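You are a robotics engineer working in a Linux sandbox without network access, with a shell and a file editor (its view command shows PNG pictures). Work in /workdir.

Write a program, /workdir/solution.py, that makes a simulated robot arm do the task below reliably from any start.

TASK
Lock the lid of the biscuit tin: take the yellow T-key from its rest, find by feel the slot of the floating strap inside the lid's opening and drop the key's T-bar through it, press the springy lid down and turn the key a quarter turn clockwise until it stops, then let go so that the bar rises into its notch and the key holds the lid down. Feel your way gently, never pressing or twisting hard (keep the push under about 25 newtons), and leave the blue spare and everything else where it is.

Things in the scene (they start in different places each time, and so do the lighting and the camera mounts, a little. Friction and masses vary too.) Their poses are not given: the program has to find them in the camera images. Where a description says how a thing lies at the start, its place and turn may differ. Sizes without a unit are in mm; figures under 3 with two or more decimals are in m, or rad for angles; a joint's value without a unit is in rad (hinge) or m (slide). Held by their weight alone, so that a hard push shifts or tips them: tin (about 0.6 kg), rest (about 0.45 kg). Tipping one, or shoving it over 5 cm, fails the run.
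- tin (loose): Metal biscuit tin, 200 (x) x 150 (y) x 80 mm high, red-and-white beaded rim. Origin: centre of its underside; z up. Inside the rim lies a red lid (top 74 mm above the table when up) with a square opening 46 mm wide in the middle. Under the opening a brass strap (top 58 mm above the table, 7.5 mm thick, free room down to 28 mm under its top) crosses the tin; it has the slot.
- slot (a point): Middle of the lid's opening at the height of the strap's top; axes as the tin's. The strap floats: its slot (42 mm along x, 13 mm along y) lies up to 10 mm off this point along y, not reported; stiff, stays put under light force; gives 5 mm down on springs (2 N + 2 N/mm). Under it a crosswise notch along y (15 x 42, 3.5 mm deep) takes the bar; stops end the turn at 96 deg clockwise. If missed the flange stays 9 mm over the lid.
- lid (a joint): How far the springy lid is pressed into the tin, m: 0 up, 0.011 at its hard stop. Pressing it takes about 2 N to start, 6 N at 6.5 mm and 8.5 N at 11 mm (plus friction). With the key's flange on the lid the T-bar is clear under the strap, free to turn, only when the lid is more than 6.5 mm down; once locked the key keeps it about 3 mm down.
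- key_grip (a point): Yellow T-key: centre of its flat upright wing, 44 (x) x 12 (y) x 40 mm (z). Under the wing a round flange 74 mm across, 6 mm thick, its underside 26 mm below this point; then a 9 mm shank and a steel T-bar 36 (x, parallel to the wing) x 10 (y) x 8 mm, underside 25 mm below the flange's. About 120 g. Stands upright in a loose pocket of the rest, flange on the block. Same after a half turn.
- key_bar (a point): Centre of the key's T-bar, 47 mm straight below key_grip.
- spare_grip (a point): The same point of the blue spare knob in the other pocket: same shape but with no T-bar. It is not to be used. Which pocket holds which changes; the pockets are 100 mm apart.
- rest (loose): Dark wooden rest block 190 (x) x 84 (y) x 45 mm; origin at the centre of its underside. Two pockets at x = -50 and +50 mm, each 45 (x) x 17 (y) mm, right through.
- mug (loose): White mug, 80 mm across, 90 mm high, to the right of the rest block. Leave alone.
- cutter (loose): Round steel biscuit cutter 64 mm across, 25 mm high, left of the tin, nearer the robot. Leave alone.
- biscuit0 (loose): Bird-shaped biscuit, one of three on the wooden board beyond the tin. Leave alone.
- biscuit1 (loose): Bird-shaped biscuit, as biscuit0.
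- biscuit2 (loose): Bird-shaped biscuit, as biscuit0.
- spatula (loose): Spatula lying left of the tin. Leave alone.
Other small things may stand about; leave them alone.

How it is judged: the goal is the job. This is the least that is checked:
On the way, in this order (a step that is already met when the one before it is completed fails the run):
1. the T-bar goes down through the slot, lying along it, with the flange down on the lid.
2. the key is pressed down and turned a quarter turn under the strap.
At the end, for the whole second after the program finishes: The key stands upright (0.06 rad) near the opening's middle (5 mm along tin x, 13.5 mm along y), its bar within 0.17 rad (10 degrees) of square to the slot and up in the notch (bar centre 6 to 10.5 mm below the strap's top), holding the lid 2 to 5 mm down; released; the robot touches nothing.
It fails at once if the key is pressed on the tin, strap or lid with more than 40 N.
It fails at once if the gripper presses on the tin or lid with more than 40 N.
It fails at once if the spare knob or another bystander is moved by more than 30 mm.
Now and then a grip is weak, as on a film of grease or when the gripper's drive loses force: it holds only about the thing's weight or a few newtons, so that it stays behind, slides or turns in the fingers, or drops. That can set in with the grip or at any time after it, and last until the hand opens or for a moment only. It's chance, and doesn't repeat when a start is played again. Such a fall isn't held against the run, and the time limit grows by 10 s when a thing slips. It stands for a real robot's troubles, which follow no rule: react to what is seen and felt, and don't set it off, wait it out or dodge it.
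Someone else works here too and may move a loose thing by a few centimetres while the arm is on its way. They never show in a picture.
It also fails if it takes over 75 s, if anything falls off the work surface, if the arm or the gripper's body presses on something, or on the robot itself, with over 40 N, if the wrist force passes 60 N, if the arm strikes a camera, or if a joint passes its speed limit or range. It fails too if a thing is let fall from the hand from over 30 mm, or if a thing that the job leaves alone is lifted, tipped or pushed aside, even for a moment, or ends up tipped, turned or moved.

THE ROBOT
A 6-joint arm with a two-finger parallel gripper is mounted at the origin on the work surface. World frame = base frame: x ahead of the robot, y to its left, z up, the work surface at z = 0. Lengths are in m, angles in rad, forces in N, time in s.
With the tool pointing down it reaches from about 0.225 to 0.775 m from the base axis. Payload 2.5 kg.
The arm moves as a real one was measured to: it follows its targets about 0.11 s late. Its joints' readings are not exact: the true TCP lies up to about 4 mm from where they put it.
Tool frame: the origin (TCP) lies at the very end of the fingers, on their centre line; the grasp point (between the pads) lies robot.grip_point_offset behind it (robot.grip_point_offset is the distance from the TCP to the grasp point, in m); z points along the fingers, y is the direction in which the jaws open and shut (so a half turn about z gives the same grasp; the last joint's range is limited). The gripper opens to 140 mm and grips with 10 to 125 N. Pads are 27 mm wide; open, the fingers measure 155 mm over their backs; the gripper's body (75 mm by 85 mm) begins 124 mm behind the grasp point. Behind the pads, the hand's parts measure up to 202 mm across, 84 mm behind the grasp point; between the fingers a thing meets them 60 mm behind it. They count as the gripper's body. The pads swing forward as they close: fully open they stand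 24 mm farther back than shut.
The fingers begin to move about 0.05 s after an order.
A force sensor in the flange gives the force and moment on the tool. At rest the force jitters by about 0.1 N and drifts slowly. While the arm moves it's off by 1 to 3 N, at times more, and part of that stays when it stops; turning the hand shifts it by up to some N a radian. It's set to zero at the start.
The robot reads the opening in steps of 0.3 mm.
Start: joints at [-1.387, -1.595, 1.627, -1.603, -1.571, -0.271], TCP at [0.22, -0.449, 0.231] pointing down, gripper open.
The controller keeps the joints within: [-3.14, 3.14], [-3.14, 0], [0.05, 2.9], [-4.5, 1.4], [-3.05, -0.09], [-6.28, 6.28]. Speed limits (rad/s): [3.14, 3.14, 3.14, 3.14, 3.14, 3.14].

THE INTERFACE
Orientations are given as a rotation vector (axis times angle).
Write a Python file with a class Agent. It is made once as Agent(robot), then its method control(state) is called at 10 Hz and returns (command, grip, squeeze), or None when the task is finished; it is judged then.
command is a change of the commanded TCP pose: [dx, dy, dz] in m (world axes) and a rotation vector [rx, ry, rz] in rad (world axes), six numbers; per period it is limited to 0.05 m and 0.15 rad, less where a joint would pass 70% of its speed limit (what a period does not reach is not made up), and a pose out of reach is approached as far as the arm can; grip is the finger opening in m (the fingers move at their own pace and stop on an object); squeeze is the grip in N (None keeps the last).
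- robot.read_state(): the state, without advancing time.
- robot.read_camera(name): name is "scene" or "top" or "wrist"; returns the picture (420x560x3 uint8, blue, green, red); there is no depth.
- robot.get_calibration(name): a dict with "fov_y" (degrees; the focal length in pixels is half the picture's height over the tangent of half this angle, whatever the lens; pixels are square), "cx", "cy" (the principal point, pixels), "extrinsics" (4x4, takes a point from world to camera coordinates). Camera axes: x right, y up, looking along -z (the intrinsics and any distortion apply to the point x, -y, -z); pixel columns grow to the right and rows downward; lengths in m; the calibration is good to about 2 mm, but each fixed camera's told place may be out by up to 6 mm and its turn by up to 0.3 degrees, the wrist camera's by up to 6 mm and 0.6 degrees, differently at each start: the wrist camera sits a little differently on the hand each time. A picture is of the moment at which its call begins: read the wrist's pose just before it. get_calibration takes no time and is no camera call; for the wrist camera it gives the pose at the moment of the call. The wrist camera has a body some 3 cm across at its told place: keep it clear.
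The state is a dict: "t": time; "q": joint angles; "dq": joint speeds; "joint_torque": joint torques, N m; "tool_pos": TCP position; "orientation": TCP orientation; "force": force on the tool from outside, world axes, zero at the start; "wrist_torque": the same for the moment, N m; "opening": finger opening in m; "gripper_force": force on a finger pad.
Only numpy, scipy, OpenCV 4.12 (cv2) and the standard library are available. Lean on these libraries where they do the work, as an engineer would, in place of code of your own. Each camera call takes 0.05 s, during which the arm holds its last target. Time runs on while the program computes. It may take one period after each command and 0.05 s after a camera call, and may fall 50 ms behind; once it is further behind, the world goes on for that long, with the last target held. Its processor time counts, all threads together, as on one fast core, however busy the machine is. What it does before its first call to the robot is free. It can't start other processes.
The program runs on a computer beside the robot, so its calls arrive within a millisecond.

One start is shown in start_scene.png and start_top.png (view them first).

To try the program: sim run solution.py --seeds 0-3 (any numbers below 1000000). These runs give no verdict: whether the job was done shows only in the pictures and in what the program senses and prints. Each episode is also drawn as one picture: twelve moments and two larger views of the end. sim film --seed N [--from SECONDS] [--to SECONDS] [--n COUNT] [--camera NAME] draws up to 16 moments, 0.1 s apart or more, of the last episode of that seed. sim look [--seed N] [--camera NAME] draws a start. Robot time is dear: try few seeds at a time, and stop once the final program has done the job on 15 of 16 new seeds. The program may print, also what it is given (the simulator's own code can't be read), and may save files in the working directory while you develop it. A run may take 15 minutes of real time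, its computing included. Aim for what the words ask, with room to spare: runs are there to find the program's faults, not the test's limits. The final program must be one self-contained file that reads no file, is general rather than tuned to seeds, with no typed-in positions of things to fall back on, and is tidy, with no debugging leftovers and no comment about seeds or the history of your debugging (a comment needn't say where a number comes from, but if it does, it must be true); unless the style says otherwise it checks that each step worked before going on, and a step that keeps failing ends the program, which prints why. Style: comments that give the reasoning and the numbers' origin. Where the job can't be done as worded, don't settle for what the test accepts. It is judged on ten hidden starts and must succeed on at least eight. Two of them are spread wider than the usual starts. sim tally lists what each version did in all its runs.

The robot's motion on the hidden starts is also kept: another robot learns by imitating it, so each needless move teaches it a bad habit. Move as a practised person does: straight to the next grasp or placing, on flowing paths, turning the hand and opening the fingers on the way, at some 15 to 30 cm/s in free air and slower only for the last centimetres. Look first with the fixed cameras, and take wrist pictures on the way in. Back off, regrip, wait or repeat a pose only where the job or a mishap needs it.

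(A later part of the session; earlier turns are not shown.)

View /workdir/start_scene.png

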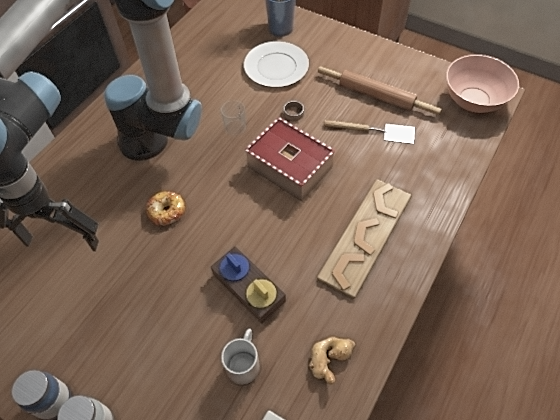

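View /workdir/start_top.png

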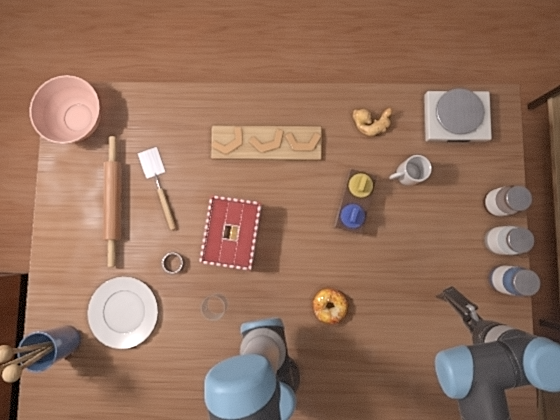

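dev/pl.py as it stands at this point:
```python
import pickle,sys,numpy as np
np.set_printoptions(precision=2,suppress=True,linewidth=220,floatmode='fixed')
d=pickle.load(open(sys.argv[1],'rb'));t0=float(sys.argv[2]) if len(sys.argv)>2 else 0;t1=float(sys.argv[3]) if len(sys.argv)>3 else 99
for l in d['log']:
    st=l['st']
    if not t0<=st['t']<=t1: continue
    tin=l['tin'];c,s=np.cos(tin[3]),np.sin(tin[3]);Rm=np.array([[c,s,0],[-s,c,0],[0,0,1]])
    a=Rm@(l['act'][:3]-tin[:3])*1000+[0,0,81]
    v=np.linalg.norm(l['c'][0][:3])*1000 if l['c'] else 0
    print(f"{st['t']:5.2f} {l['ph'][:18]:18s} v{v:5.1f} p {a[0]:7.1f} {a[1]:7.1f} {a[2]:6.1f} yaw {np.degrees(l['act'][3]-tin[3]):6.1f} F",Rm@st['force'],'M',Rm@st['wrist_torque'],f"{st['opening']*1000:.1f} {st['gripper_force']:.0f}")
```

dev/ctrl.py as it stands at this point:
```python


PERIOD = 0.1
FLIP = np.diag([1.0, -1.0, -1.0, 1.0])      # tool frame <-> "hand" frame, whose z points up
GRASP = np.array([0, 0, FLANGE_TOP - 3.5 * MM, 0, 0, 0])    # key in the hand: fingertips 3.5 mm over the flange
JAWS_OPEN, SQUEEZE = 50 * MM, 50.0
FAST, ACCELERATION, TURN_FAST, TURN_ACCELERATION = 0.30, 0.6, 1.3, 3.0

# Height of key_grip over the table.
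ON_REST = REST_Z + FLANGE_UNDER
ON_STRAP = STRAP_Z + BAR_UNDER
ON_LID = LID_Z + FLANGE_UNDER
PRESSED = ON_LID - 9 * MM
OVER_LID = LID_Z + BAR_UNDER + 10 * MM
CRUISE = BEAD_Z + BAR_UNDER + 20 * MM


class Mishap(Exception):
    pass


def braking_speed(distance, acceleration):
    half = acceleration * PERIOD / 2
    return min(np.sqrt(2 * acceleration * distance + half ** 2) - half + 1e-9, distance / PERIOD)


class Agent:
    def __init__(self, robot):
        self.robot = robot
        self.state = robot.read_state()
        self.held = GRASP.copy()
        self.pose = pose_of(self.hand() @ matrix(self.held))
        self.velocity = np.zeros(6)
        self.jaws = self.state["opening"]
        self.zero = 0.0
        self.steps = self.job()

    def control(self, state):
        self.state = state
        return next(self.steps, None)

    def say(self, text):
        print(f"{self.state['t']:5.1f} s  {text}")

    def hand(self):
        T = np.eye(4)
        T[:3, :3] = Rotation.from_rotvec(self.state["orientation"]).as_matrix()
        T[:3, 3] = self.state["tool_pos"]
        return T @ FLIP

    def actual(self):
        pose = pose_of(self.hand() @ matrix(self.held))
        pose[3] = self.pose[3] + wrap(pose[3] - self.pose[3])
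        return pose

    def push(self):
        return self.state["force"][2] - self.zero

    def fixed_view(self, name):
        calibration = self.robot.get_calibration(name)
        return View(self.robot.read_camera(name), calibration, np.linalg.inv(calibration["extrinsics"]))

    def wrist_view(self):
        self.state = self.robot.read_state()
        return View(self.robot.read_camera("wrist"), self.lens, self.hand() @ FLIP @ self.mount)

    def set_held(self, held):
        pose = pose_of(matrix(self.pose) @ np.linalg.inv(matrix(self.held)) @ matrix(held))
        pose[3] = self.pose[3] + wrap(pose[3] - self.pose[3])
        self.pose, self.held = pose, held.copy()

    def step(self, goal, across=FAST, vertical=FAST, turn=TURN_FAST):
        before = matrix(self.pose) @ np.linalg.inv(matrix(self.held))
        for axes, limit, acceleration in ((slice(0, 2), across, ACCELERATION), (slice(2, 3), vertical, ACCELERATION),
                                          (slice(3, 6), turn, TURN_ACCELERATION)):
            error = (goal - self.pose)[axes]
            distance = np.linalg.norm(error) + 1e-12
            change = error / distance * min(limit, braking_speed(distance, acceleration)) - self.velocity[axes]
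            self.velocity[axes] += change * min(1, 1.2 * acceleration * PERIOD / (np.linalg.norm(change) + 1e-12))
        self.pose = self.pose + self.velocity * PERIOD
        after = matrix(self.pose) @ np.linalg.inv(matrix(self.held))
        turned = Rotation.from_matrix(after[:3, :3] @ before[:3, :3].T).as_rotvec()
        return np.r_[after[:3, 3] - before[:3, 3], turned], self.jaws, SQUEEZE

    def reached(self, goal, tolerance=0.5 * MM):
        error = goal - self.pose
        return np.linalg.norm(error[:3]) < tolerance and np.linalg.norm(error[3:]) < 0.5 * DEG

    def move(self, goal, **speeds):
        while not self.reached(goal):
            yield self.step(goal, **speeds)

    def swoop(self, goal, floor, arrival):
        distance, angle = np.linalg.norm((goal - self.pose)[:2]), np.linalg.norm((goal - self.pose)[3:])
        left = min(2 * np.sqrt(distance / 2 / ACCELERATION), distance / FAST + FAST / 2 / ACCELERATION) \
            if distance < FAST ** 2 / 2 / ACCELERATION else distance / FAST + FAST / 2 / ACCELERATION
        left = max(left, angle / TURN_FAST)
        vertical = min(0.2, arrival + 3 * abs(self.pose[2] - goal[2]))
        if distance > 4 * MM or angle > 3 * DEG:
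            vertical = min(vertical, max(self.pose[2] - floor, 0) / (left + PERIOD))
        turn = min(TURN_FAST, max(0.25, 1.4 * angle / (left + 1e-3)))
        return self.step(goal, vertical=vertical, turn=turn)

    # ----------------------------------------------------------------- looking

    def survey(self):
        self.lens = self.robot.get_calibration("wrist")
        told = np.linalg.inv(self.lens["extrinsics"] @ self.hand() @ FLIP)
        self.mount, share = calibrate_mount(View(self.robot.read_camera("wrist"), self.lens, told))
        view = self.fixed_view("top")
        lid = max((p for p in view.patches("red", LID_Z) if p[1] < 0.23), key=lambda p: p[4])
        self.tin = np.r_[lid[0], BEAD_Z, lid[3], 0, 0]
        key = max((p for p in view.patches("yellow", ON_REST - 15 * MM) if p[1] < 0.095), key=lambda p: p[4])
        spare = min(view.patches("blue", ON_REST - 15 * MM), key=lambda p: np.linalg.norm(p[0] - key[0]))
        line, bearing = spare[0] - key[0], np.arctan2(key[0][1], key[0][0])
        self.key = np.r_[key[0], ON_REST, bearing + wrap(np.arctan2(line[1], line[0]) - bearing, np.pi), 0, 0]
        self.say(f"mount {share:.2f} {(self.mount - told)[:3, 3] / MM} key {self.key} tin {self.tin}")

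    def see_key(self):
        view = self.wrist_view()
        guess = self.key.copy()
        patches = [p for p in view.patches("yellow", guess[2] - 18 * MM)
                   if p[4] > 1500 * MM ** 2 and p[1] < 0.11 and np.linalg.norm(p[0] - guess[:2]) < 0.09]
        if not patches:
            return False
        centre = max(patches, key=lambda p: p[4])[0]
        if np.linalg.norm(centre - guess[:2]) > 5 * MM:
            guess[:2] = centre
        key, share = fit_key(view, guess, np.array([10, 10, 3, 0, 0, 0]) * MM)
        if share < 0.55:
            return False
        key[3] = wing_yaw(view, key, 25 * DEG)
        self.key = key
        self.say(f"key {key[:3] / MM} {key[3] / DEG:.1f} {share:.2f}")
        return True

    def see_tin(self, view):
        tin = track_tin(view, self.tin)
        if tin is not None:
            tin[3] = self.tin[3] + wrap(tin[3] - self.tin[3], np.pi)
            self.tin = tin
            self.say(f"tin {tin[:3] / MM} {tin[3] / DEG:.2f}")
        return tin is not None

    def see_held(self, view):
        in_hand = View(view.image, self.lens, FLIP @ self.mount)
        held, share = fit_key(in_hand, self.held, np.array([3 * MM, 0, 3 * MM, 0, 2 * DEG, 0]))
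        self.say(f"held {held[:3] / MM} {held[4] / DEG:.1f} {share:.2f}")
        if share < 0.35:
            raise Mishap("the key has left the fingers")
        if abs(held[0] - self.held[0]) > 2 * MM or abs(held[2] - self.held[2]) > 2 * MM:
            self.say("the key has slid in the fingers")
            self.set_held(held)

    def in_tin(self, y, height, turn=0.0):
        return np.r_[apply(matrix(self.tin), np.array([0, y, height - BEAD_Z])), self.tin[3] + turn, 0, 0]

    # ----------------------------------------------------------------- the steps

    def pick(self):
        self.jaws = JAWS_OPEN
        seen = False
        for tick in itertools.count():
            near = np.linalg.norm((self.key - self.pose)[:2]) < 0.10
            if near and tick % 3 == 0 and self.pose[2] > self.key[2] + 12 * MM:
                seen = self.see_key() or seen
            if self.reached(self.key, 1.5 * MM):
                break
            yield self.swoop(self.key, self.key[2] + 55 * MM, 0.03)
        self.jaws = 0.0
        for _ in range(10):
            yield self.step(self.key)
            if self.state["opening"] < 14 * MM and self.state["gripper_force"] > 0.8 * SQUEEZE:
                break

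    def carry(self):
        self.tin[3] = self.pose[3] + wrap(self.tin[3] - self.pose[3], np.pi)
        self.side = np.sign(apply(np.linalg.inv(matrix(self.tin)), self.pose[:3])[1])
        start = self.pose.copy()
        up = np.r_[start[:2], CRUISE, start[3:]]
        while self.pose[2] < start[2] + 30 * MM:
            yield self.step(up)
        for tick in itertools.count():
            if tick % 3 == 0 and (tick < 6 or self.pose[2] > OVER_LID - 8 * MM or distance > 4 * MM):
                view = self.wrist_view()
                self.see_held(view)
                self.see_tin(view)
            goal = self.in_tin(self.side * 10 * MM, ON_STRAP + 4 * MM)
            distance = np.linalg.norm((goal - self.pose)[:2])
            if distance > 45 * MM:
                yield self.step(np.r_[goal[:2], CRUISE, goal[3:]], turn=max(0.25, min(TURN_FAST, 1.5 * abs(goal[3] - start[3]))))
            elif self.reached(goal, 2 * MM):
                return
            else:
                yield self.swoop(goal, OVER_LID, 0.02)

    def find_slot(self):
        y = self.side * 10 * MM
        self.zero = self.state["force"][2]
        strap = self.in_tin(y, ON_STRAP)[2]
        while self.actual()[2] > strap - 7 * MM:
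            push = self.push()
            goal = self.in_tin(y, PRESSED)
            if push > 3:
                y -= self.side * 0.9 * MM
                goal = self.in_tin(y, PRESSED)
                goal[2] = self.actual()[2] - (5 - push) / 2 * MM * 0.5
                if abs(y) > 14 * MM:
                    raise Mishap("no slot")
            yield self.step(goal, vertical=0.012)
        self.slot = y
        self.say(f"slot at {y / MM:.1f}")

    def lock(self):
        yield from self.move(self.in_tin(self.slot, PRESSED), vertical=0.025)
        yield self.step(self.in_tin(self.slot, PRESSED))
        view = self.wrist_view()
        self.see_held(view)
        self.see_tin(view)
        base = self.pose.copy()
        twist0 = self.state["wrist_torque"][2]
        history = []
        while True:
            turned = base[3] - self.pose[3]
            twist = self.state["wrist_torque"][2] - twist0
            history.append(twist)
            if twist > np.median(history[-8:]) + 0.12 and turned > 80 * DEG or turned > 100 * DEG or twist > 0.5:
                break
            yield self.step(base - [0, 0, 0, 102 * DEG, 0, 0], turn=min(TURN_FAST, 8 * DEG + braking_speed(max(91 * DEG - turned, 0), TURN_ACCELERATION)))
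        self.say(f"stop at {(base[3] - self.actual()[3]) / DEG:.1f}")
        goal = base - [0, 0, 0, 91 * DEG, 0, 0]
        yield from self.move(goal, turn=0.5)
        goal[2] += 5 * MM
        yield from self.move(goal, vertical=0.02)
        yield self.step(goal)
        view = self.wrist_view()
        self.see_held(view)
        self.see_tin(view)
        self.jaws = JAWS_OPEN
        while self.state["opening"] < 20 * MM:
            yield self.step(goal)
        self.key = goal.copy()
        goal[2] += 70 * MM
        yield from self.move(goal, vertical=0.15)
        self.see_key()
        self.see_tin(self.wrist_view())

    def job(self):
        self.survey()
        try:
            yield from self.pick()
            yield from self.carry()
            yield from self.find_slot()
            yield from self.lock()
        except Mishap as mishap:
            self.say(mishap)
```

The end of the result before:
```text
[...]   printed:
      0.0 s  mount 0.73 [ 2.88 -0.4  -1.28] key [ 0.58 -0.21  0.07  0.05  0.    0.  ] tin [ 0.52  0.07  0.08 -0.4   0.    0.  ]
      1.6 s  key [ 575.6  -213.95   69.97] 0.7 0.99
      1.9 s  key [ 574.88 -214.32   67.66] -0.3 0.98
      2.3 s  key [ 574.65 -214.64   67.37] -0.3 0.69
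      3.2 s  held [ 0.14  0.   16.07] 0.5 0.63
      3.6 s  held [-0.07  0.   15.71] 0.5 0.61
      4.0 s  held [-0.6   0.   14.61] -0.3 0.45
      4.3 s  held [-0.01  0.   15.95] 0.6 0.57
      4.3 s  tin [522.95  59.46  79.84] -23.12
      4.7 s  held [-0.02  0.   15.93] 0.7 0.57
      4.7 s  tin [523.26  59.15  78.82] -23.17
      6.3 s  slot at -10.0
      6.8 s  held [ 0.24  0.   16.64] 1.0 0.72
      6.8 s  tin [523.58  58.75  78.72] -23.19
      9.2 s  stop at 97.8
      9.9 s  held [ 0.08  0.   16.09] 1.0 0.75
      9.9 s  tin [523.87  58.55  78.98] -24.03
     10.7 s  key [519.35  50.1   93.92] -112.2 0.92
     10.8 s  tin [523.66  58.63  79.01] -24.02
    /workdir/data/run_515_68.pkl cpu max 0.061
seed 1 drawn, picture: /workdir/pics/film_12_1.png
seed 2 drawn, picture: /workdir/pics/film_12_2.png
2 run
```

```bash
cd /workdir; python3 dev/pl.py data/run_509_155.pkl; python3 dev/pl.py data/run_515_68.pkl 4.6
```

View /workdir/pics/film_12_1.png

```text
 0.00 pick               v 10.1 p  -522.0  -419.4  247.7 yaw  -89.6 F [0.00 0.00 0.00] M [0.01 0.00 0.00] 140.0 0
 0.20 pick               v 15.9 p  -520.7  -419.0  246.3 yaw  -89.1 F [-0.44 -0.47  0.27] M [-0.05  0.10 -0.00] 130.2 0
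 0.30 pick               v 22.6 p  -513.9  -416.2  240.5 yaw  -87.0 F [-0.43  0.15  0.31] M [-0.06  0.10 -0.00] 105.1 0
 0.40 pick               v 29.5 p  -500.6  -410.8  233.9 yaw  -83.4 F [-0.16 -0.45  1.23] M [-0.06  0.11  0.00] 80.0 0
 0.50 pick               v 30.7 p  -480.6  -402.7  227.4 yaw  -79.6 F [0.07 1.04 0.98] M [-0.05  0.12  0.01] 55.3 0
 0.60 pick               v 30.7 p  -455.1  -392.4  221.0 yaw  -75.9 F [ 1.08  0.52 -0.31] M [-0.01  0.03  0.01] 50.2 0
 0.70 pick               v 30.7 p  -427.7  -381.2  214.6 yaw  -72.3 F [ 1.03  0.03 -1.79] M [0.01 0.00 0.01] 49.8 0
 0.80 pick               v 30.7 p  -400.0  -369.8  208.2 yaw  -68.8 F [ 0.53 -0.03  0.11] M [0.01 0.01 0.01] 49.8 0
 0.90 pick               v 30.7 p  -372.3  -358.4  201.8 yaw  -65.4 F [1.74 1.25 0.31] M [-0.01 -0.01  0.03] 49.8 0
 1.00 pick               v 30.7 p  -344.6  -347.1  195.4 yaw  -62.2 F [1.11 0.24 1.61] M [ 0.00 -0.01  0.02] 49.8 0
 1.10 pick               v 30.7 p  -316.8  -335.7  189.0 yaw  -59.1 F [ 0.61  1.35 -0.35] M [ 0.01 -0.00  0.03] 49.8 0
 1.20 pick               v 30.7 p  -289.1  -324.3  182.6 yaw  -56.1 F [ 1.81  1.18 -0.39] M [-0.00 -0.01  0.03] 49.8 0
 1.30 pick               v 30.7 p  -261.4  -312.9  176.2 yaw  -53.3 F [1.42 1.52 2.16] M [-0.00 -0.00  0.03] 49.8 0
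 1.45 pick               v 26.2 p  -229.7  -300.3  168.9 yaw  -50.3 F [ 2.11  1.21 -0.28] M [-0.04  0.24  0.05] 49.8 0
 1.55 pick               v 20.5 p  -205.4  -293.0  163.1 yaw  -48.3 F [2.79 2.22 0.33] M [ 0.01 -0.01  0.05] 49.8 0
 1.65 pick               v 14.9 p  -181.9  -285.9  156.5 yaw  -46.3 F [ 2.73  3.39 -0.25] M [ 0.03 -0.08  0.04] 49.8 0
 1.80 pick               v 10.0 p  -160.7  -279.4  148.7 yaw  -44.1 F [1.41 2.73 1.25] M [-0.00  0.04  0.05] 49.8 0
 1.90 pick               v 14.1 p  -150.1  -276.6  142.8 yaw  -42.7 F [3.63 1.46 1.02] M [ 0.01 -0.07  0.05] 49.8 0
 2.00 pick               v 19.0 p  -143.3  -274.8  134.6 yaw  -41.6 F [3.49 2.11 1.30] M [ 0.01 -0.11  0.06] 49.8 0
 2.15 pick               v 13.3 p  -141.2  -274.2  119.1 yaw  -41.5 F [3.24 2.91 1.22] M [-0.01 -0.02  0.06] 49.8 0
 2.25 pick               v  9.3 p  -141.4  -273.9  103.7 yaw  -42.1 F [ 4.31  2.17 -0.54] M [ 0.02 -0.01  0.07] 49.8 0
 2.35 pick               v  6.5 p  -141.5  -273.7   90.4 yaw  -42.2 F [ 3.28  2.14 -0.25] M [ 0.02 -0.00  0.05] 49.8 0
 2.45 pick               v  4.6 p  -141.6  -273.7   80.8 yaw  -42.3 F [ 2.59  1.78 -0.06] M [-0.00 -0.00  0.07] 49.8 0
 2.55 pick               v  0.7 p  -141.6  -273.7   74.1 yaw  -42.3 F [ 2.66  2.28 -0.34] M [-0.00 -0.01  0.05] 49.8 0
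 2.65 pick               v  0.0 p  -141.6  -273.7   69.8 yaw  -42.3 F [2.84 2.34 0.09] M [ 0.01 -0.00  0.06] 40.0 0
 2.75 pick               v  0.0 p  -141.6  -273.7   68.5 yaw  -42.3 F [ 2.75  1.99 -0.17] M [ 0.00 -0.01  0.05] 15.3 0
 2.85 carry              v  7.2 p  -141.4  -273.9   68.6 yaw  -42.3 F [2.17 3.16 4.67] M [0.31 0.16 0.05] 10.5 50
 2.95 carry              v 14.4 p  -141.6  -273.6   69.7 yaw  -42.3 F [ 1.75  2.67 -2.71] M [0.04 0.02 0.05] 10.5 49
 3.05 carry              v 21.6 p  -141.7  -273.5   76.7 yaw  -42.3 F [ 2.53  1.30 -3.28] M [0.02 0.01 0.06] 10.5 49
 3.15 carry              v 20.5 p  -141.7  -273.5   91.0 yaw  -42.3 F [ 3.30  2.09 -2.46] M [ 0.03 -0.00  0.07] 10.5 49
 3.30 carry              v 19.6 p  -140.8  -272.5  113.6 yaw  -41.8 F [ 1.55  1.43 -3.55] M [-0.08  0.09  0.04] 10.5 49
 3.40 carry              v 22.8 p  -137.3  -266.2  129.5 yaw  -39.7 F [ 2.07  0.11 -0.72] M [-0.15  0.06  0.05] 10.5 49
 3.50 carry              v 28.8 p  -130.4  -253.7  142.5 yaw  -35.6 F [ 2.26  1.70 -2.02] M [-0.12  0.07  0.06] 10.5 49
 3.65 carry              v 30.0 p  -118.9  -232.2  150.8 yaw  -29.1 F [ 1.61  0.65 -2.69] M [-0.31  0.16  0.06] 10.5 49
 3.75 carry              v 30.0 p  -107.0  -210.1  151.7 yaw  -23.5 F [ 4.90  1.74 -1.93] M [-0.06  0.04  0.07] 10.5 49
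 3.85 carry              v 30.0 p   -92.0  -173.3  152.3 yaw  -17.3 F [ 4.05  3.20 -2.60] M [ 0.00 -0.01  0.07] 10.5 49
 4.00 carry              v 30.0 p   -75.9  -143.3  152.4 yaw  -10.3 F [ 1.95  2.73 -2.74] M [-0.24  0.16  0.08] 10.5 49
 4.10 carry              v 30.0 p   -62.8  -120.5  152.3 yaw   -5.9 F [ 2.46  3.94 -2.04] M [-0.04  0.03  0.08] 10.5 49
 4.20 carry              v 25.6 p   -48.3   -95.3  153.5 yaw   -2.5 F [ 2.17  3.28 -1.51] M [0.01 0.01 0.07] 10.5 49
 4.35 carry              v 20.0 p   -32.0   -66.4  153.5 yaw   -0.3 F [ 2.28  3.13 -1.23] M [-0.17  0.12  0.09] 10.5 49
 4.45 carry              v 14.1 p   -21.1   -47.6  152.8 yaw   -0.1 F [ 2.69  4.13 -0.49] M [ 0.07 -0.02  0.07] 10.5 49
 4.55 carry              v  8.3 p   -11.7   -30.6  149.8 yaw   -0.2 F [ 4.87  4.83 -0.68] M [ 0.13 -0.07  0.09] 10.5 49
 4.70 carry              v 10.9 p    -4.1   -16.9  145.7 yaw   -0.1 F [ 2.75  3.50 -1.77] M [-0.00  0.01  0.08] 10.5 49
 4.80 carry              v  7.6 p    -1.0   -12.0  141.1 yaw   -0.0 F [4.16 5.02 0.22] M [ 0.10 -0.08  0.09] 10.5 49
 4.90 carry              v  5.3 p    -0.2   -10.3  132.2 yaw    0.0 F [ 2.93  4.82 -1.11] M [ 0.06 -0.02  0.08] 10.5 49
 5.00 carry              v  3.7 p    -0.2   -10.0  124.5 yaw    0.0 F [ 2.14  3.92 -1.17] M [ 0.02 -0.00  0.08] 10.5 49
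 5.10 carry              v  2.0 p    -0.2    -9.9  119.0 yaw    0.0 F [ 3.66  5.03 -1.59] M [ 0.01 -0.01  0.09] 10.5 49
 5.20 find_slot          v  1.2 p    -0.1    -9.9  115.3 yaw    0.0 F [ 3.43  4.87 -1.08] M [ 0.02 -0.00  0.09] 10.5 49
 5.30 find_slot          v  1.2 p    -0.1    -9.9  113.1 yaw   -0.0 F [ 3.19  4.54 -1.05] M [ 0.01 -0.01  0.10] 10.5 49
 5.40 find_slot          v  1.2 p    -0.1    -9.9  111.7 yaw   -0.0 F [ 3.05  4.32 -0.81] M [ 0.01 -0.02  0.09] 10.5 49
 5.50 find_slot          v  1.2 p    -0.1    -9.9  110.5 yaw   -0.0 F [ 2.89  4.14 -0.86] M [ 0.02 -0.01  0.08] 10.5 49
 5.60 find_slot          v  1.2 p    -0.1   -10.0  109.3 yaw   -0.0 F [ 2.80  5.00 -1.07] M [ 0.01 -0.00  0.10] 10.5 49
 5.70 find_slot          v  1.2 p    -0.1   -10.0  108.1 yaw   -0.0 F [ 2.47  4.64 -0.14] M [0.03 0.05 0.09] 10.5 49
 5.80 find_slot          v  1.4 p     0.0   -10.0  107.1 yaw    0.0 F [2.24 4.61 2.93] M [0.12 0.23 0.07] 10.5 50
 5.90 find_slot          v  1.0 p     0.0    -9.9  106.4 yaw   -0.0 F [1.92 4.04 3.66] M [-0.20  0.28  0.08] 10.5 50
 6.00 find_slot          v  0.9 p     0.2    -9.3  106.8 yaw   -0.0 F [1.48 3.68 3.25] M [-0.29  0.04  0.09] 10.5 50
 6.10 find_slot          v  1.2 p     0.1    -8.3  106.7 yaw   -0.0 F [ 2.67  4.76 -1.24] M [0.01 0.02 0.09] 10.5 49
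 6.20 find_slot          v  1.2 p    -0.1    -7.5  106.3 yaw    0.0 F [ 2.55  5.11 -1.11] M [0.03 0.00 0.09] 10.5 49
 6.30 find_slot          v  1.2 p    -0.1    -7.3  105.3 yaw    0.0 F [ 2.55  4.80 -1.70] M [0.03 0.01 0.09] 10.5 49
 6.40 find_slot          v  1.2 p    -0.1    -7.3  104.1 yaw    0.0 F [ 2.35  5.02 -1.07] M [0.02 0.01 0.10] 10.5 49
 6.50 find_slot          v  1.2 p    -0.1    -7.3  102.9 yaw    0.0 F [ 2.97  4.23 -1.51] M [ 0.02 -0.00  0.08] 10.5 49
 6.60 lock/move          v  2.5 p    -0.1    -7.3  101.7 yaw   -0.0 F [ 3.66  4.63 -1.64] M [ 0.01 -0.00  0.09] 10.5 49
 6.70 lock/move          v  2.5 p    -0.1    -7.3  100.3 yaw   -0.0 F [ 2.57  4.27 -0.76] M [0.02 0.00 0.09] 10.5 49
 6.80 lock/move          v  2.5 p    -0.0    -7.3   98.1 yaw    0.0 F [2.73 4.75 0.97] M [0.11 0.19 0.10] 10.5 49
 6.90 lock/move          v  2.2 p     0.0    -7.3   95.8 yaw    0.0 F [2.49 4.66 2.58] M [0.16 0.27 0.10] 10.5 50
 7.00 lock               v  0.0 p     0.1    -7.3   93.5 yaw    0.0 F [2.65 4.54 4.59] M [0.22 0.35 0.09] 10.5 50
 7.10 lock               v  0.0 p    -0.1    -7.2   91.7 yaw    0.0 F [1.92 4.30 4.92] M [0.23 0.37 0.10] 10.5 50
 7.25 lock               v  0.0 p    -0.0    -7.2   91.4 yaw   -0.5 F [1.95 4.48 5.24] M [0.22 0.21 0.14] 10.5 50
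 7.35 lock               v  0.0 p     0.1    -7.3   91.4 yaw   -2.6 F [1.90 3.95 5.62] M [0.12 0.06 0.13] 10.5 50
 7.45 lock               v  0.0 p     0.1    -7.3   91.4 yaw   -6.7 F [3.19 4.35 5.79] M [0.08 0.03 0.13] 10.5 50
 7.55 lock               v  0.0 p     0.1    -7.3   91.4 yaw  -12.7 F [2.54 3.18 5.20] M [0.06 0.02 0.12] 10.5 50
 7.65 lock               v  0.0 p     0.1    -7.3   91.4 yaw  -19.8 F [2.78 2.13 5.49] M [0.02 0.03 0.11] 10.5 50
 7.75 lock               v  0.0 p     0.1    -7.3   91.4 yaw  -27.2 F [2.49 1.37 6.71] M [-0.04  0.05  0.11] 10.5 50
 7.85 lock               v  0.0 p     0.1    -7.4   91.4 yaw  -34.6 F [2.71 3.11 5.21] M [-0.12  0.08  0.10] 10.5 50
 7.95 lock               v  0.0 p     0.1    -7.4   91.4 yaw  -42.1 F [3.86 0.53 6.23] M [-0.22  0.10  0.09] 10.5 50
 8.05 lock               v  0.0 p     0.1    -7.4   91.4 yaw  -49.5 F [1.93 2.15 4.79] M [-0.28  0.14  0.08] 10.5 50
 8.15 lock               v  0.0 p     0.1    -7.5   91.4 yaw  -57.0 F [ 2.58 -0.27  5.70] M [-0.39  0.16  0.08] 10.5 50
 8.25 lock               v  0.0 p     0.1    -7.5   91.4 yaw  -64.4 F [0.81 0.59 5.16] M [-0.45  0.17  0.07] 10.5 50
 8.35 lock               v  0.0 p     0.1    -7.5   91.5 yaw  -71.9 F [ 0.44 -0.45  5.22] M [-0.48  0.20  0.07] 10.5 50
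 8.45 lock               v  0.0 p     0.1    -7.5   91.4 yaw  -79.1 F [ 1.78 -0.94  4.60] M [-0.49  0.19  0.07] 10.5 50
 8.55 lock               v  0.0 p     0.1    -7.5   91.4 yaw  -85.1 F [ 0.55 -0.45  5.66] M [-0.52  0.21  0.05] 10.5 50
 8.65 lock               v  0.0 p     0.1    -7.5   91.4 yaw  -89.4 F [ 0.07 -0.91  5.17] M [-0.52  0.21  0.04] 10.5 50
 8.75 lock               v  0.0 p     0.1    -7.5   91.4 yaw  -91.8 F [ 0.58 -1.15  5.39] M [-0.52  0.20  0.05] 10.5 50
 8.85 lock               v  0.0 p     0.1    -7.5   91.5 yaw  -92.9 F [ 0.22 -1.08  5.56] M [-0.54  0.21  0.03] 10.5 50
 8.95 lock               v  0.0 p     0.1    -7.5   91.4 yaw  -93.8 F [-0.15 -0.88  5.17] M [-0.54  0.20  0.04] 10.5 50
 9.05 lock               v  0.0 p     0.1    -7.5   91.5 yaw  -94.6 F [ 0.34 -1.28  5.06] M [-0.53  0.20  0.06] 10.5 50
 9.15 lock               v  0.0 p     0.1    -7.5   91.5 yaw  -95.4 F [ 0.17 -1.68  5.83] M [-0.53  0.20  0.05] 10.5 50
 9.25 lock               v  0.0 p     0.1    -7.5   91.5 yaw  -96.2 F [ 0.59 -1.22  5.59] M [-0.52  0.17  0.05] 10.5 50
 9.35 lock               v  0.0 p     0.1    -7.6   91.5 yaw  -97.0 F [ 0.21 -1.16  5.38] M [-0.57  0.02  0.12] 10.5 50
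 9.45 lock/move          v  0.0 p     0.1    -7.5   91.5 yaw  -97.8 F [-0.39 -0.29  5.96] M [-0.23  0.22  0.19] 10.5 50
 9.55 lock/move          v  0.0 p     0.1    -7.4   91.5 yaw  -98.1 F [0.11 0.04 6.11] M [-0.12  0.25  0.13] 10.5 50
 9.65 lock/move          v  0.0 p     0.1    -7.3   91.4 yaw  -96.9 F [-0.13  0.78  5.78] M [ 0.30  0.30 -0.05] 10.5 50
 9.75 lock/move          v  0.0 p    -0.0    -7.2   91.3 yaw  -94.5 F [-0.72  1.82  6.45] M [ 0.34  0.44 -0.05] 10.5 50
 9.85 lock/move          v  2.0 p    -0.0    -7.2   91.3 yaw  -92.2 F [-1.20  1.56  5.66] M [ 0.34  0.44 -0.05] 10.5 50
 9.95 lock/move          v  2.0 p    -0.1    -7.1   91.7 yaw  -91.3 F [-1.09  1.53  4.17] M [ 0.33  0.40 -0.05] 10.5 50
10.05 lock/move          v  1.0 p    -0.1    -7.1   93.3 yaw  -91.0 F [0.05 1.25 4.11] M [ 0.28  0.35 -0.04] 10.5 50
10.15 lock               v  0.0 p    -0.1    -7.2   95.0 yaw  -91.0 F [-0.06  0.76  3.35] M [ 0.22  0.32 -0.03] 10.5 50
10.25 lock               v  0.0 p    -0.4    -7.4   96.1 yaw  -90.3 F [-0.01  0.42  2.22] M [ 0.21  0.27 -0.02] 10.5 50
10.40 lock/move          v  7.2 p    -0.5    -7.4   96.1 yaw  -90.3 F [ 0.78  0.04 -0.24] M [-0.01  0.01  0.03] 20.3 0
10.50 lock/move          v 14.4 p    -0.7    -7.3   97.5 yaw  -90.3 F [ 1.04  0.02 -0.87] M [0.00 0.02 0.01] 45.4 0
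10.60 lock/move          v 15.0 p    -0.7    -7.3  104.7 yaw  -90.3 F [ 1.66 -0.31 -1.92] M [0.02 0.03 0.01] 49.8 0
10.70 lock/move          v 15.0 p    -0.5    -7.4  117.8 yaw  -90.3 F [ 0.03  0.08 -0.11] M [ 0.01 -0.00  0.01] 49.8 0
10.80 lock/move          v 12.2 p    -0.4    -7.4  132.5 yaw  -90.3 F [ 0.13  1.17 -0.54] M [-0.00  0.01  0.01] 49.8 0
10.90 lock/move          v  6.2 p    -0.3    -7.5  147.0 yaw  -90.3 F [0.57 0.42 0.65] M [0.01 0.01 0.01] 49.8 0
11.00                    v  0.0 p    -0.3    -7.7  162.5 yaw  -90.3 F [ 0.15 -0.53  0.42] M [-0.00  0.01  0.01] 49.8 0
 4.65 carry              v 11.7 p     5.5   -20.6  149.8 yaw    0.1 F [ 0.25  0.30 -0.38] M [0.10 0.09 0.01] 10.5 50
 4.80 carry              v  8.3 p     0.9   -11.8  143.5 yaw    0.1 F [0.42 1.39 0.04] M [0.03 0.01 0.01] 10.5 50
 4.90 carry              v  5.8 p     0.1   -10.3  134.4 yaw    0.0 F [-0.03  0.45 -1.25] M [0.01 0.03 0.00] 10.5 50
 5.00 carry              v  4.0 p    -0.1   -10.1  126.1 yaw    0.0 F [-0.54  0.86 -2.73] M [-0.01  0.02 -0.01] 10.5 50
 5.10 carry              v  2.8 p    -0.1   -10.0  120.2 yaw    0.0 F [ 0.78  0.30 -1.98] M [-0.03  0.01  0.00] 10.5 50
 5.20 find_slot          v  1.2 p    -0.1   -10.0  116.0 yaw    0.0 F [-0.17  0.73 -1.37] M [-0.02  0.00 -0.01] 10.5 50
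 5.30 find_slot          v  1.2 p    -0.1   -10.0  113.3 yaw    0.0 F [-0.58  0.79 -1.26] M [-0.02  0.01 -0.01] 10.5 50
 5.40 find_slot          v  1.2 p    -0.1   -10.0  111.8 yaw   -0.0 F [-0.82  0.68 -0.37] M [-0.02  0.00 -0.02] 10.5 50
 5.50 find_slot          v  1.2 p    -0.1   -10.0  110.5 yaw   -0.0 F [-0.92  0.21 -0.55] M [-0.03  0.01 -0.00] 10.5 50
 5.60 find_slot          v  1.2 p    -0.1   -10.0  109.3 yaw   -0.0 F [-0.69  0.90 -0.53] M [-0.03  0.01 -0.00] 10.5 50
 5.70 find_slot          v  1.2 p    -0.1   -10.0  108.1 yaw    0.0 F [-0.01  0.56 -0.07] M [-0.03  0.00 -0.01] 10.5 50
 5.80 find_slot          v  1.2 p    -0.1   -10.0  106.9 yaw    0.0 F [-0.04  0.36 -0.10] M [-0.03  0.01 -0.00] 10.5 50
 5.90 find_slot          v  1.2 p    -0.1   -10.0  105.7 yaw   -0.0 F [-0.45  0.50 -0.14] M [-0.02  0.00 -0.00] 10.5 50
 6.00 find_slot          v  1.2 p    -0.1   -10.0  104.5 yaw   -0.0 F [-0.31  0.65 -0.49] M [-0.02 -0.01 -0.01] 10.5 50
 6.10 find_slot          v  1.2 p    -0.1   -10.0  103.3 yaw    0.0 F [-0.39  1.10 -0.67] M [-0.02  0.00 -0.01] 10.5 50
 6.20 find_slot          v  1.2 p    -0.1   -10.0  102.1 yaw   -0.0 F [ 0.31  1.21 -0.76] M [-0.03  0.01  0.00] 10.5 50
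 6.30 lock/move          v  2.5 p    -0.1   -10.0  100.9 yaw   -0.0 F [ 1.06  0.52 -1.05] M [-0.02  0.01  0.00] 10.5 50
 6.40 lock/move          v  2.5 p    -0.0   -10.0   99.5 yaw   -0.0 F [ 0.06  0.11 -0.72] M [-0.03  0.01  0.00] 10.5 50
 6.50 lock/move          v  2.5 p     0.0   -10.0   97.4 yaw    0.0 F [-1.03 -0.18  2.07] M [-0.09  0.27 -0.04] 10.5 50
 6.60 lock/move          v  1.3 p     0.1   -10.0   95.0 yaw    0.0 F [-1.49 -0.31  3.61] M [-0.14  0.37 -0.03] 10.5 50
 6.70 lock               v  0.0 p     0.1   -10.0   92.8 yaw    0.0 F [-0.95  0.72  4.64] M [-0.15  0.48 -0.02] 10.5 51
 6.80 lock               v  0.0 p    -0.3    -9.7   91.7 yaw    0.0 F [-0.64  0.93  5.13] M [-0.18  0.52 -0.01] 10.5 51
 6.95 lock               v  0.0 p    -0.2    -9.7   91.5 yaw   -0.4 F [0.19 0.45 5.66] M [-0.30  0.12  0.02] 10.5 51
 7.05 lock               v  0.0 p    -0.1    -9.8   91.5 yaw   -2.6 F [ 0.31 -0.23  5.95] M [-0.40 -0.04  0.03] 10.5 51
 7.15 lock               v  0.0 p    -0.0    -9.8   91.6 yaw   -6.7 F [1.23 0.37 6.62] M [-0.43 -0.08  0.04] 10.5 51
 7.25 lock               v  0.0 p    -0.0    -9.8   91.6 yaw  -12.7 F [-0.04 -1.19  6.15] M [-0.46 -0.08  0.02] 10.5 51
 7.35 lock               v  0.0 p    -0.0    -9.8   91.6 yaw  -19.8 F [-0.44 -0.13  5.47] M [-0.48 -0.11  0.03] 10.5 51
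 7.45 lock               v  0.0 p    -0.0    -9.8   91.6 yaw  -27.2 F [ 1.00 -1.25  5.47] M [-0.48 -0.10  0.04] 10.5 51
 7.55 lock               v  0.0 p    -0.0    -9.8   91.6 yaw  -34.6 F [ 1.02 -1.49  6.34] M [-0.47 -0.11  0.04] 10.5 51
 7.65 lock               v  0.0 p    -0.0    -9.8   91.6 yaw  -42.1 F [ 0.84 -1.99  5.59] M [-0.48 -0.11  0.04] 10.5 51
 7.75 lock               v  0.0 p    -0.0    -9.8   91.6 yaw  -49.5 F [ 0.97 -1.42  4.88] M [-0.49 -0.11  0.05] 10.5 51
 7.85 lock               v  0.0 p    -0.0    -9.8   91.6 yaw  -57.0 F [ 0.15 -2.76  5.56] M [-0.50 -0.10  0.05] 10.5 51
 7.95 lock               v  0.0 p    -0.0    -9.8   91.6 yaw  -64.4 F [ 0.04 -2.73  6.16] M [-0.49 -0.08  0.06] 10.5 51
 8.05 lock               v  0.0 p    -0.0    -9.8   91.6 yaw  -71.9 F [ 0.43 -0.98  6.63] M [-0.50 -0.07  0.05] 10.5 51
 8.15 lock               v  0.0 p    -0.0    -9.8   91.6 yaw  -79.0 F [ 1.08 -2.75  6.22] M [-0.46 -0.07  0.07] 10.5 51
 8.25 lock               v  0.0 p    -0.0    -9.8   91.6 yaw  -85.1 F [-0.09 -1.71  5.95] M [-0.46 -0.07  0.06] 10.5 51
 8.35 lock               v  0.0 p    -0.0    -9.8   91.6 yaw  -89.4 F [ 0.31 -1.88  6.09] M [-0.44 -0.04  0.06] 10.5 51
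 8.45 lock               v  0.0 p    -0.0    -9.8   91.6 yaw  -91.8 F [ 1.56 -2.16  5.53] M [-0.44 -0.04  0.05] 10.5 51
 8.55 lock               v  0.0 p    -0.0    -9.8   91.6 yaw  -92.9 F [ 0.67 -2.29  5.43] M [-0.44 -0.05  0.07] 10.5 51
 8.65 lock               v  0.0 p    -0.0    -9.8   91.6 yaw  -93.8 F [ 0.84 -2.65  5.77] M [-0.44 -0.04  0.07] 10.5 51
 8.75 lock               v  0.0 p    -0.0    -9.8   91.6 yaw  -94.6 F [ 0.59 -2.55  5.19] M [-0.44 -0.05  0.07] 10.5 51
 8.85 lock               v  0.0 p    -0.0    -9.8   91.6 yaw  -95.4 F [ 0.51 -2.42  5.97] M [-0.45 -0.03  0.07] 10.5 51
 8.95 lock               v  0.0 p    -0.0    -9.8   91.6 yaw  -96.2 F [ 0.59 -2.17  5.26] M [-0.45 -0.05  0.07] 10.5 51
 9.05 lock               v  0.0 p     0.0    -9.8   91.6 yaw  -97.0 F [ 0.92 -2.55  5.71] M [-0.46 -0.13  0.15] 10.5 51
 9.15 lock/move          v  0.0 p    -0.1    -9.7   91.6 yaw  -97.8 F [ 0.12 -2.08  5.95] M [-0.19  0.20  0.20] 10.5 51
 9.25 lock/move          v  0.0 p    -0.1    -9.7   91.6 yaw  -98.1 F [-0.36 -1.63  5.93] M [-0.11  0.23  0.12] 10.5 51
 9.35 lock/move          v  0.0 p    -0.2    -9.6   91.5 yaw  -96.9 F [-0.58  0.02  6.43] M [ 0.22  0.37 -0.02] 10.5 51
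 9.45 lock/move          v  0.0 p    -0.2    -9.6   91.5 yaw  -94.5 F [-1.25 -0.55  6.13] M [ 0.23  0.47 -0.02] 10.5 51
 9.55 lock/move          v  2.0 p    -0.2    -9.6   91.5 yaw  -92.2 F [-1.40 -0.65  5.90] M [ 0.21  0.46 -0.01] 10.5 51
 9.65 lock/move          v  2.0 p    -0.3    -9.6   91.9 yaw  -91.2 F [-0.80 -0.60  5.94] M [ 0.21  0.46 -0.02] 10.5 51
 9.75 lock/move          v  1.0 p    -0.3    -9.6   93.4 yaw  -91.0 F [-0.86 -0.44  4.82] M [ 0.20  0.37 -0.02] 10.5 51
 9.85 lock               v  0.0 p    -0.3    -9.6   95.2 yaw  -91.0 F [-1.16 -0.50  3.32] M [ 0.17  0.31 -0.02] 10.5 50
 9.95 lock               v  0.0 p    -0.5    -9.6   95.8 yaw  -90.1 F [-1.10 -0.50  2.18] M [0.18 0.26 0.00] 10.5 50
10.10 lock/move          v  7.2 p    -0.6    -9.7   95.9 yaw  -90.1 F [-0.47 -1.38 -1.24] M [0.00 0.00 0.03] 20.3 0
10.20 lock/move          v 14.4 p    -0.8    -9.8   97.2 yaw  -90.1 F [-0.37 -1.92 -1.26] M [-0.01  0.00  0.03] 45.4 0
10.30 lock/move          v 15.0 p    -0.9    -9.8  104.4 yaw  -90.1 F [ 0.60 -1.39 -1.95] M [-0.01  0.00  0.02] 49.8 0
10.40 lock/move          v 15.0 p    -0.7    -9.7  117.5 yaw  -90.1 F [-1.04 -1.59 -0.62] M [ 0.00 -0.01  0.02] 49.8 0
10.50 lock/move          v 12.2 p    -0.5    -9.7  132.2 yaw  -90.1 F [-0.88 -1.42 -0.16] M [-0.00 -0.02  0.02] 49.8 0
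10.60 lock/move          v  6.2 p    -0.5    -9.6  146.7 yaw  -90.1 F [-0.45 -1.39 -0.13] M [ 0.01 -0.02  0.03] 49.8 0
10.70                    v  0.0 p    -0.2    -9.6  162.1 yaw  -90.1 F [0.16 0.46 0.33] M [ 0.00 -0.00  0.01] 49.8 0
```

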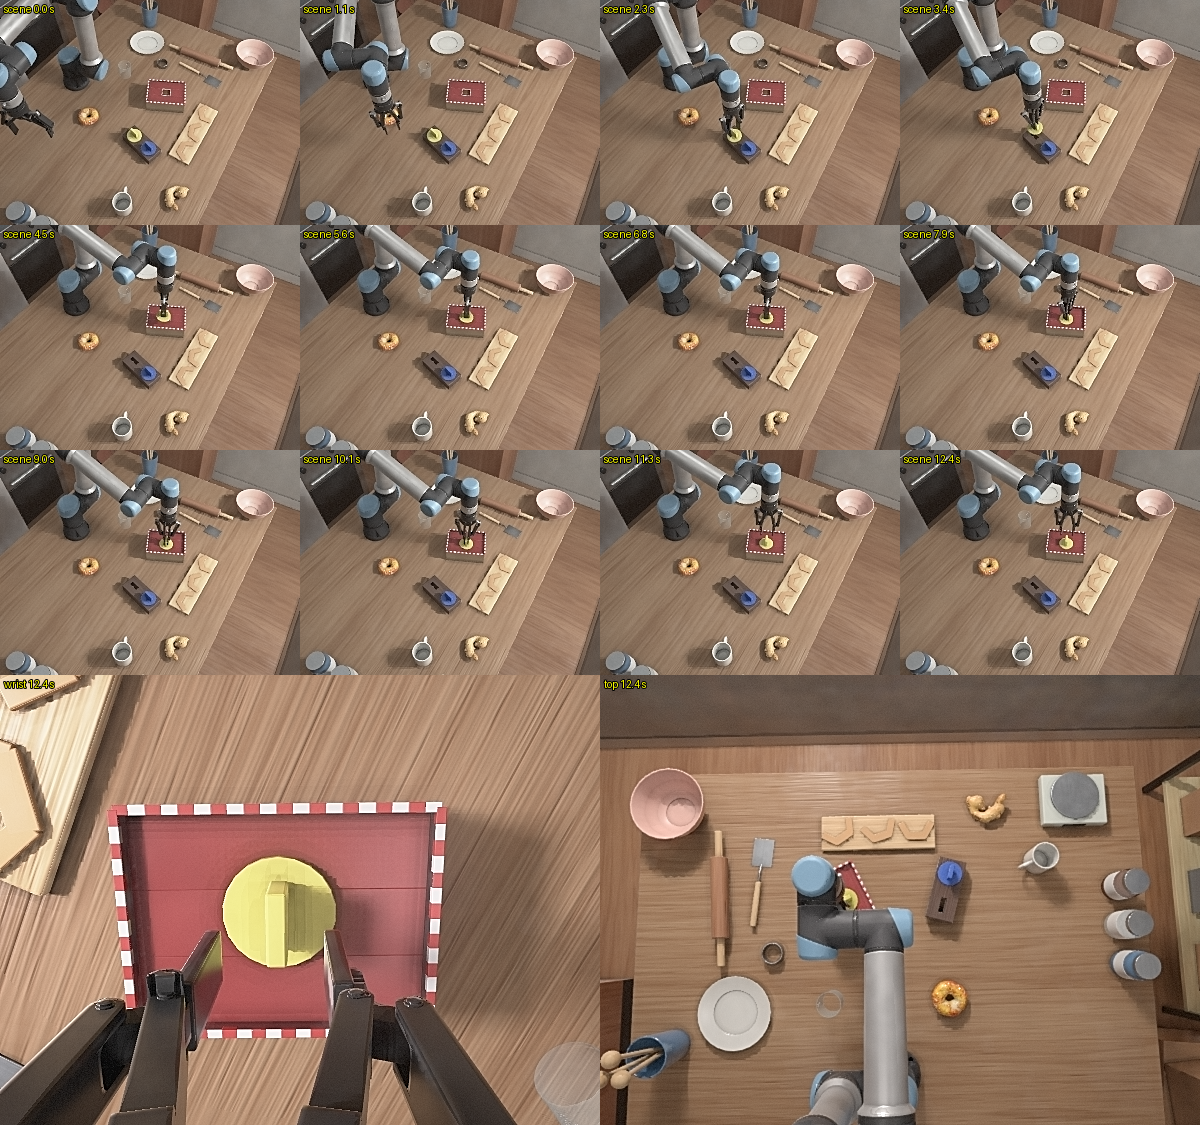

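```bash
cd /workdir; sed -i 's/+ 0.12 and turned > 80/+ 0.05 and turned > 88/; s/8 \* DEG + braking_speed(max(91/6 * DEG + braking_speed(max(92/' dev/ctrl.py; cat dev/vision.py dev/ctrl.py dev/trace.py > dev/run.py; sim run dev/run.py --seeds 10-17 | grep -v "s  tin\|drawn"
```

```text
seed 10: ran (12.6 s)
  peaks (forces smoothed over 0.04 s; joint_speed as a share of its limit): {'wrist_N': 6.09, 'joint_speed': 0.41}
  printed:
      0.0 s  mount 0.75 [ 1.84  4.33 -3.5 ] key [ 0.4  -0.37  0.07 -0.14  0.    0.  ] tin [ 0.52  0.11  0.08 -0.35  0.    0.  ]
      0.7 s  key [ 401.62 -367.29   69.82] -8.8 1.00
      1.1 s  key [ 401.49 -367.64   69.17] -8.8 1.00
      1.4 s  key [ 401.37 -367.85   68.65] -9.8 0.90
      2.5 s  held [-0.08  0.   14.68] -0.2 0.47
      2.8 s  held [-0.44  0.   13.89] -0.8 0.43
      2.8 s  the key has slid in the fingers
      3.1 s  held [-0.47  0.   13.98] -0.6 0.37
      3.5 s  held [-0.62  0.   13.61] -0.7 0.36
      3.9 s  held [-0.52  0.   13.84] -0.9 0.42
      4.2 s  held [-0.09  0.   14.66] -0.5 0.38
      4.5 s  held [ 0.13  0.   15.2 ] -0.3 0.47
      6.9 s  slot at -4.6
      7.4 s  held [-0.13  0.   14.6 ] -0.4 0.54
      9.8 s  stop at 96.8
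     10.4 s  held [ 0.02  0.   15.07] 0.1 0.66
     11.2 s  key [515.56 105.37  94.37] -110.0 0.92
    /workdir/data/run_520_106.pkl cpu max 0.068
seed 11: ran (14.25 s)
  peaks (forces smoothed over 0.04 s; joint_speed as a share of its limit): {'wrist_N': 6.19, 'joint_speed': 0.41}
  printed:
      0.0 s  mount 0.75 [ 3.3  -1.36 -2.85] key [ 0.44 -0.29  0.07 -0.32  0.    0.  ] tin [ 0.39  0.2   0.08 -0.48  0.    0.  ]
      1.4 s  key [ 447.83 -294.92   70.95] -17.2 0.97
      1.7 s  key [ 446.65 -295.22   67.24] -17.2 0.85
      2.8 s  held [ 0.28  0.   16.53] 0.8 0.71
      3.1 s  held [ 0.01  0.   15.91] 0.6 0.55
      3.5 s  held [-0.25  0.   15.42] 0.4 0.47
      3.8 s  held [-0.08  0.   15.87] 0.6 0.55
      4.2 s  held [ 0.07  0.   16.42] 0.3 0.62
      4.5 s  held [-0.01  0.   15.94] 0.6 0.52
      4.8 s  held [ 0.34  0.   16.64] 1.1 0.70
      5.2 s  held [ 0.45  0.   16.86] 1.1 0.67
      8.4 s  slot at 6.2
      8.9 s  held [ 0.44  0.   16.84] 1.3 0.74
     11.4 s  stop at 97.4
     12.1 s  held [ 0.27  0.   16.64] 1.1 0.73
     12.8 s  key [402.06 207.56  95.02] -117.7 0.93
    /workdir/data/run_393_200.pkl cpu max 0.09
seed 12: ran (14.35 s)
  peaks (forces smoothed over 0.04 s; joint_speed as a share of its limit): {'wrist_N': 6.11, 'joint_speed': 0.41}
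  printed:
      0.0 s  mount 0.75 [-3.31  1.33  3.14] key [ 0.49 -0.34  0.07 -0.02  0.    0.  ] tin [ 0.46  0.23  0.08 -0.37  0.    0.  ]
      1.0 s  key [ 488.11 -345.12   68.97] -5.2 1.00
      1.4 s  key [ 487.91 -345.57   68.71] -5.2 1.00
      1.7 s  key [ 487.86 -345.83   68.4 ] -6.2 0.85
      2.8 s  held [ 1.13  0.   16.56] 0.8 0.54
      3.1 s  held [ 1.19  0.   16.67] 0.9 0.46
      3.5 s  held [-0.01  0.   14.89] 0.4 0.40
      3.8 s  held [ 0.2   0.   15.72] 0.6 0.45
      4.2 s  held [ 0.29  0.   15.76] 0.6 0.46
      4.5 s  held [ 0.33  0.   15.51] 1.0 0.40
      4.8 s  held [ 0.95  0.   17.02] 2.0 0.51
      5.2 s  held [ 1.2   0.   17.35] 2.2 0.51
      8.7 s  slot at 5.3
      9.2 s  held [ 0.66  0.   16.3 ] 1.5 0.66
     11.5 s  stop at 96.8
     12.2 s  held [ 0.45  0.   16.14] 1.0 0.63
     12.9 s  key [459.79 237.46  94.5 ] -113.1 0.94
    /workdir/data/run_458_233.pkl cpu max 0.05
seed 13: ran (14.05 s)
  peaks (forces smoothed over 0.04 s; joint_speed as a share of its limit): {'wrist_N': 6.49, 'joint_speed': 0.41}; upsets: ['tin was moved 32 mm at 3.5 s']
  printed:
      0.0 s  mount 0.75 [-1.52 -2.61  1.88] key [ 0.48 -0.31  0.07 -0.35  0.    0.  ] tin [ 0.5   0.04  0.08 -0.25  0.    0.  ]
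      1.0 s  key [ 471.82 -313.57   68.75] -18.3 0.99
      1.4 s  key [ 471.82 -313.73   68.48] -18.3 1.00
      1.7 s  key [ 471.65 -313.65   67.95] -19.3 0.84
      2.8 s  held [ 0.12  0.   16.22] 0.6 0.74
      3.1 s  held [ 0.23  0.   16.32] 1.0 0.70
      3.5 s  held [ 0.14  0.   16.35] 1.0 0.65
      3.8 s  held [ 0.16  0.   16.45] 1.1 0.65
      4.2 s  held [ 0.15  0.   16.32] 1.0 0.66
      4.5 s  held [ 0.23  0.   16.41] 0.8 0.75
      8.2 s  slot at 8.9
      8.8 s  held [ 0.21  0.   16.58] 1.2 0.77
     11.2 s  stop at 97.4
     11.9 s  held [-0.1   0.   15.92] 0.9 0.75
     12.7 s  key [479.22  23.76  93.91] -104.4 0.97
    /workdir/data/run_498_44.pkl cpu max 0.048
seed 14: ran (11.85 s)
  peaks (forces smoothed over 0.04 s; joint_speed as a share of its limit): {'wrist_N': 6.42, 'joint_speed': 0.41}
  printed:
      0.0 s  mount 0.75 [ 1.13 -0.65  0.3 ] key [ 0.46 -0.19  0.07 -0.02  0.    0.  ] tin [0.46 0.01 0.08 0.36 0.   0.  ]
      1.3 s  key [ 456.86 -192.3    69.66] -5.0 1.00
      1.6 s  key [ 456.91 -192.66   69.32] -7.0 0.99
      2.0 s  key [ 456.85 -192.91   69.05] -6.0 0.75
      3.0 s  held [ 0.5   0.   15.85] 1.1 0.55
      3.3 s  held [ 0.88  0.   16.64] 1.6 0.56
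      3.6 s  held [-0.34  0.   18.1 ] -2.2 0.47
      4.0 s  held [ 1.04  0.   16.48] 0.4 0.57
      6.2 s  slot at -7.3
      6.7 s  held [ 0.96  0.   17.07] 2.2 0.55
      9.0 s  stop at 96.8
      9.7 s  held [ 0.16  0.   15.61] 1.2 0.73
     10.4 s  key [461.19   4.17  94.89] -71.2 0.93
    /workdir/data/run_456_14.pkl cpu max 0.043
seed 15: ran (12.5 s)
  peaks (forces smoothed over 0.04 s; joint_speed as a share of its limit): {'wrist_N': 6.25, 'joint_speed': 0.41}
  printed:
      0.0 s  mount 0.75 [-2.24  6.24  3.05] key [ 0.42 -0.32  0.07 -0.5   0.    0.  ] tin [ 0.41  0.11  0.08 -0.45  0.    0.  ]
      1.4 s  key [ 417.76 -318.55   68.65] -26.7 0.96
      1.7 s  key [ 417.22 -319.28   67.65] -26.7 0.69
      2.6 s  held [ 0.29  0.   16.26] 0.4 0.55
      3.0 s  held [ 0.65  0.   16.97] 1.0 0.50
      3.4 s  held [-0.16  0.   15.62] -0.2 0.45
      3.7 s  held [-0.22  0.   17.99] -2.0 0.51
      4.0 s  held [-0.31  0.   17.9 ] -2.1 0.49
      4.4 s  held [ 0.24  0.   16.37] 0.3 0.47
      4.8 s  held [ 0.49  0.   17.09] 0.5 0.50
      6.7 s  slot at -6.4
      7.2 s  held [ 0.59  0.   17.14] 0.9 0.67
      9.7 s  stop at 97.4
     10.3 s  held [ 0.39  0.   16.86] 0.7 0.66
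     11.1 s  key [408.8   97.73  95.97] -120.0 0.92
    /workdir/data/run_409_106.pkl cpu max 0.041
seed 16: ran (5.2 s)
  peaks (forces smoothed over 0.04 s; joint_speed as a share of its limit): {'wrist_N': 5.22, 'joint_speed': 0.3}
  printed:
      0.0 s  mount 0.75 [1.82 1.5  2.41] key [ 0.6  -0.29  0.07  0.3   0.    0.  ] tin [ 0.4   0.14  0.08 -0.14  0.    0.  ]
      1.6 s  key [ 603.28 -282.82   68.17] 18.3 1.00
      1.9 s  key [ 603.48 -283.11   68.14] 17.3 0.95
      2.3 s  key [ 603.41 -283.24   67.84] 17.3 0.70
      3.1 s  held [ 0.99  0.   16.88] -0.1 0.51
      3.5 s  held [ 0.    0.   14.92] 0.3 0.50
      3.9 s  held [ 0.25  0.   15.26] 0.7 0.32
      3.9 s  the key has left the fingers
    /workdir/data/run_401_140.pkl cpu max 0.043
seed 17: ran (12.65 s)
  peaks (forces smoothed over 0.04 s; joint_speed as a share of its limit): {'wrist_N': 5.99, 'joint_speed': 0.41}
  printed:
      0.0 s  mount 0.84 [-5.23  1.21  2.29] key [ 0.5  -0.23  0.07  0.21  0.    0.  ] tin [ 0.48  0.1   0.08 -0.14  0.    0.  ]
      1.3 s  key [ 504.76 -240.35   69.17] 11.3 0.97
      1.6 s  key [ 504.69 -240.59   68.98] 11.3 1.00
      2.0 s  key [ 504.49 -240.57   68.57] 11.3 0.75
      3.0 s  held [ 0.24  0.   16.2 ] 0.5 0.70
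      3.3 s  held [-0.04  0.   15.72] 0.1 0.64
      3.6 s  held [-0.21  0.   15.4 ] 0.3 0.58
      4.0 s  held [ 0.08  0.   15.9 ] 0.3 0.64
      4.3 s  held [ 0.06  0.   15.92] 0.7 0.68
      4.7 s  held [ 0.3   0.   16.42] 0.3 0.69
      7.0 s  slot at -3.7
      7.5 s  held [ 0.29  0.   16.48] 1.0 0.72
      9.8 s  stop at 96.8
     10.5 s  held [ 0.31  0.   16.41] 0.9 0.72
     11.2 s  key [481.88  94.94  94.89] -98.4 0.94
    /workdir/data/run_477_104.pkl cpu max 0.044
8 run
```

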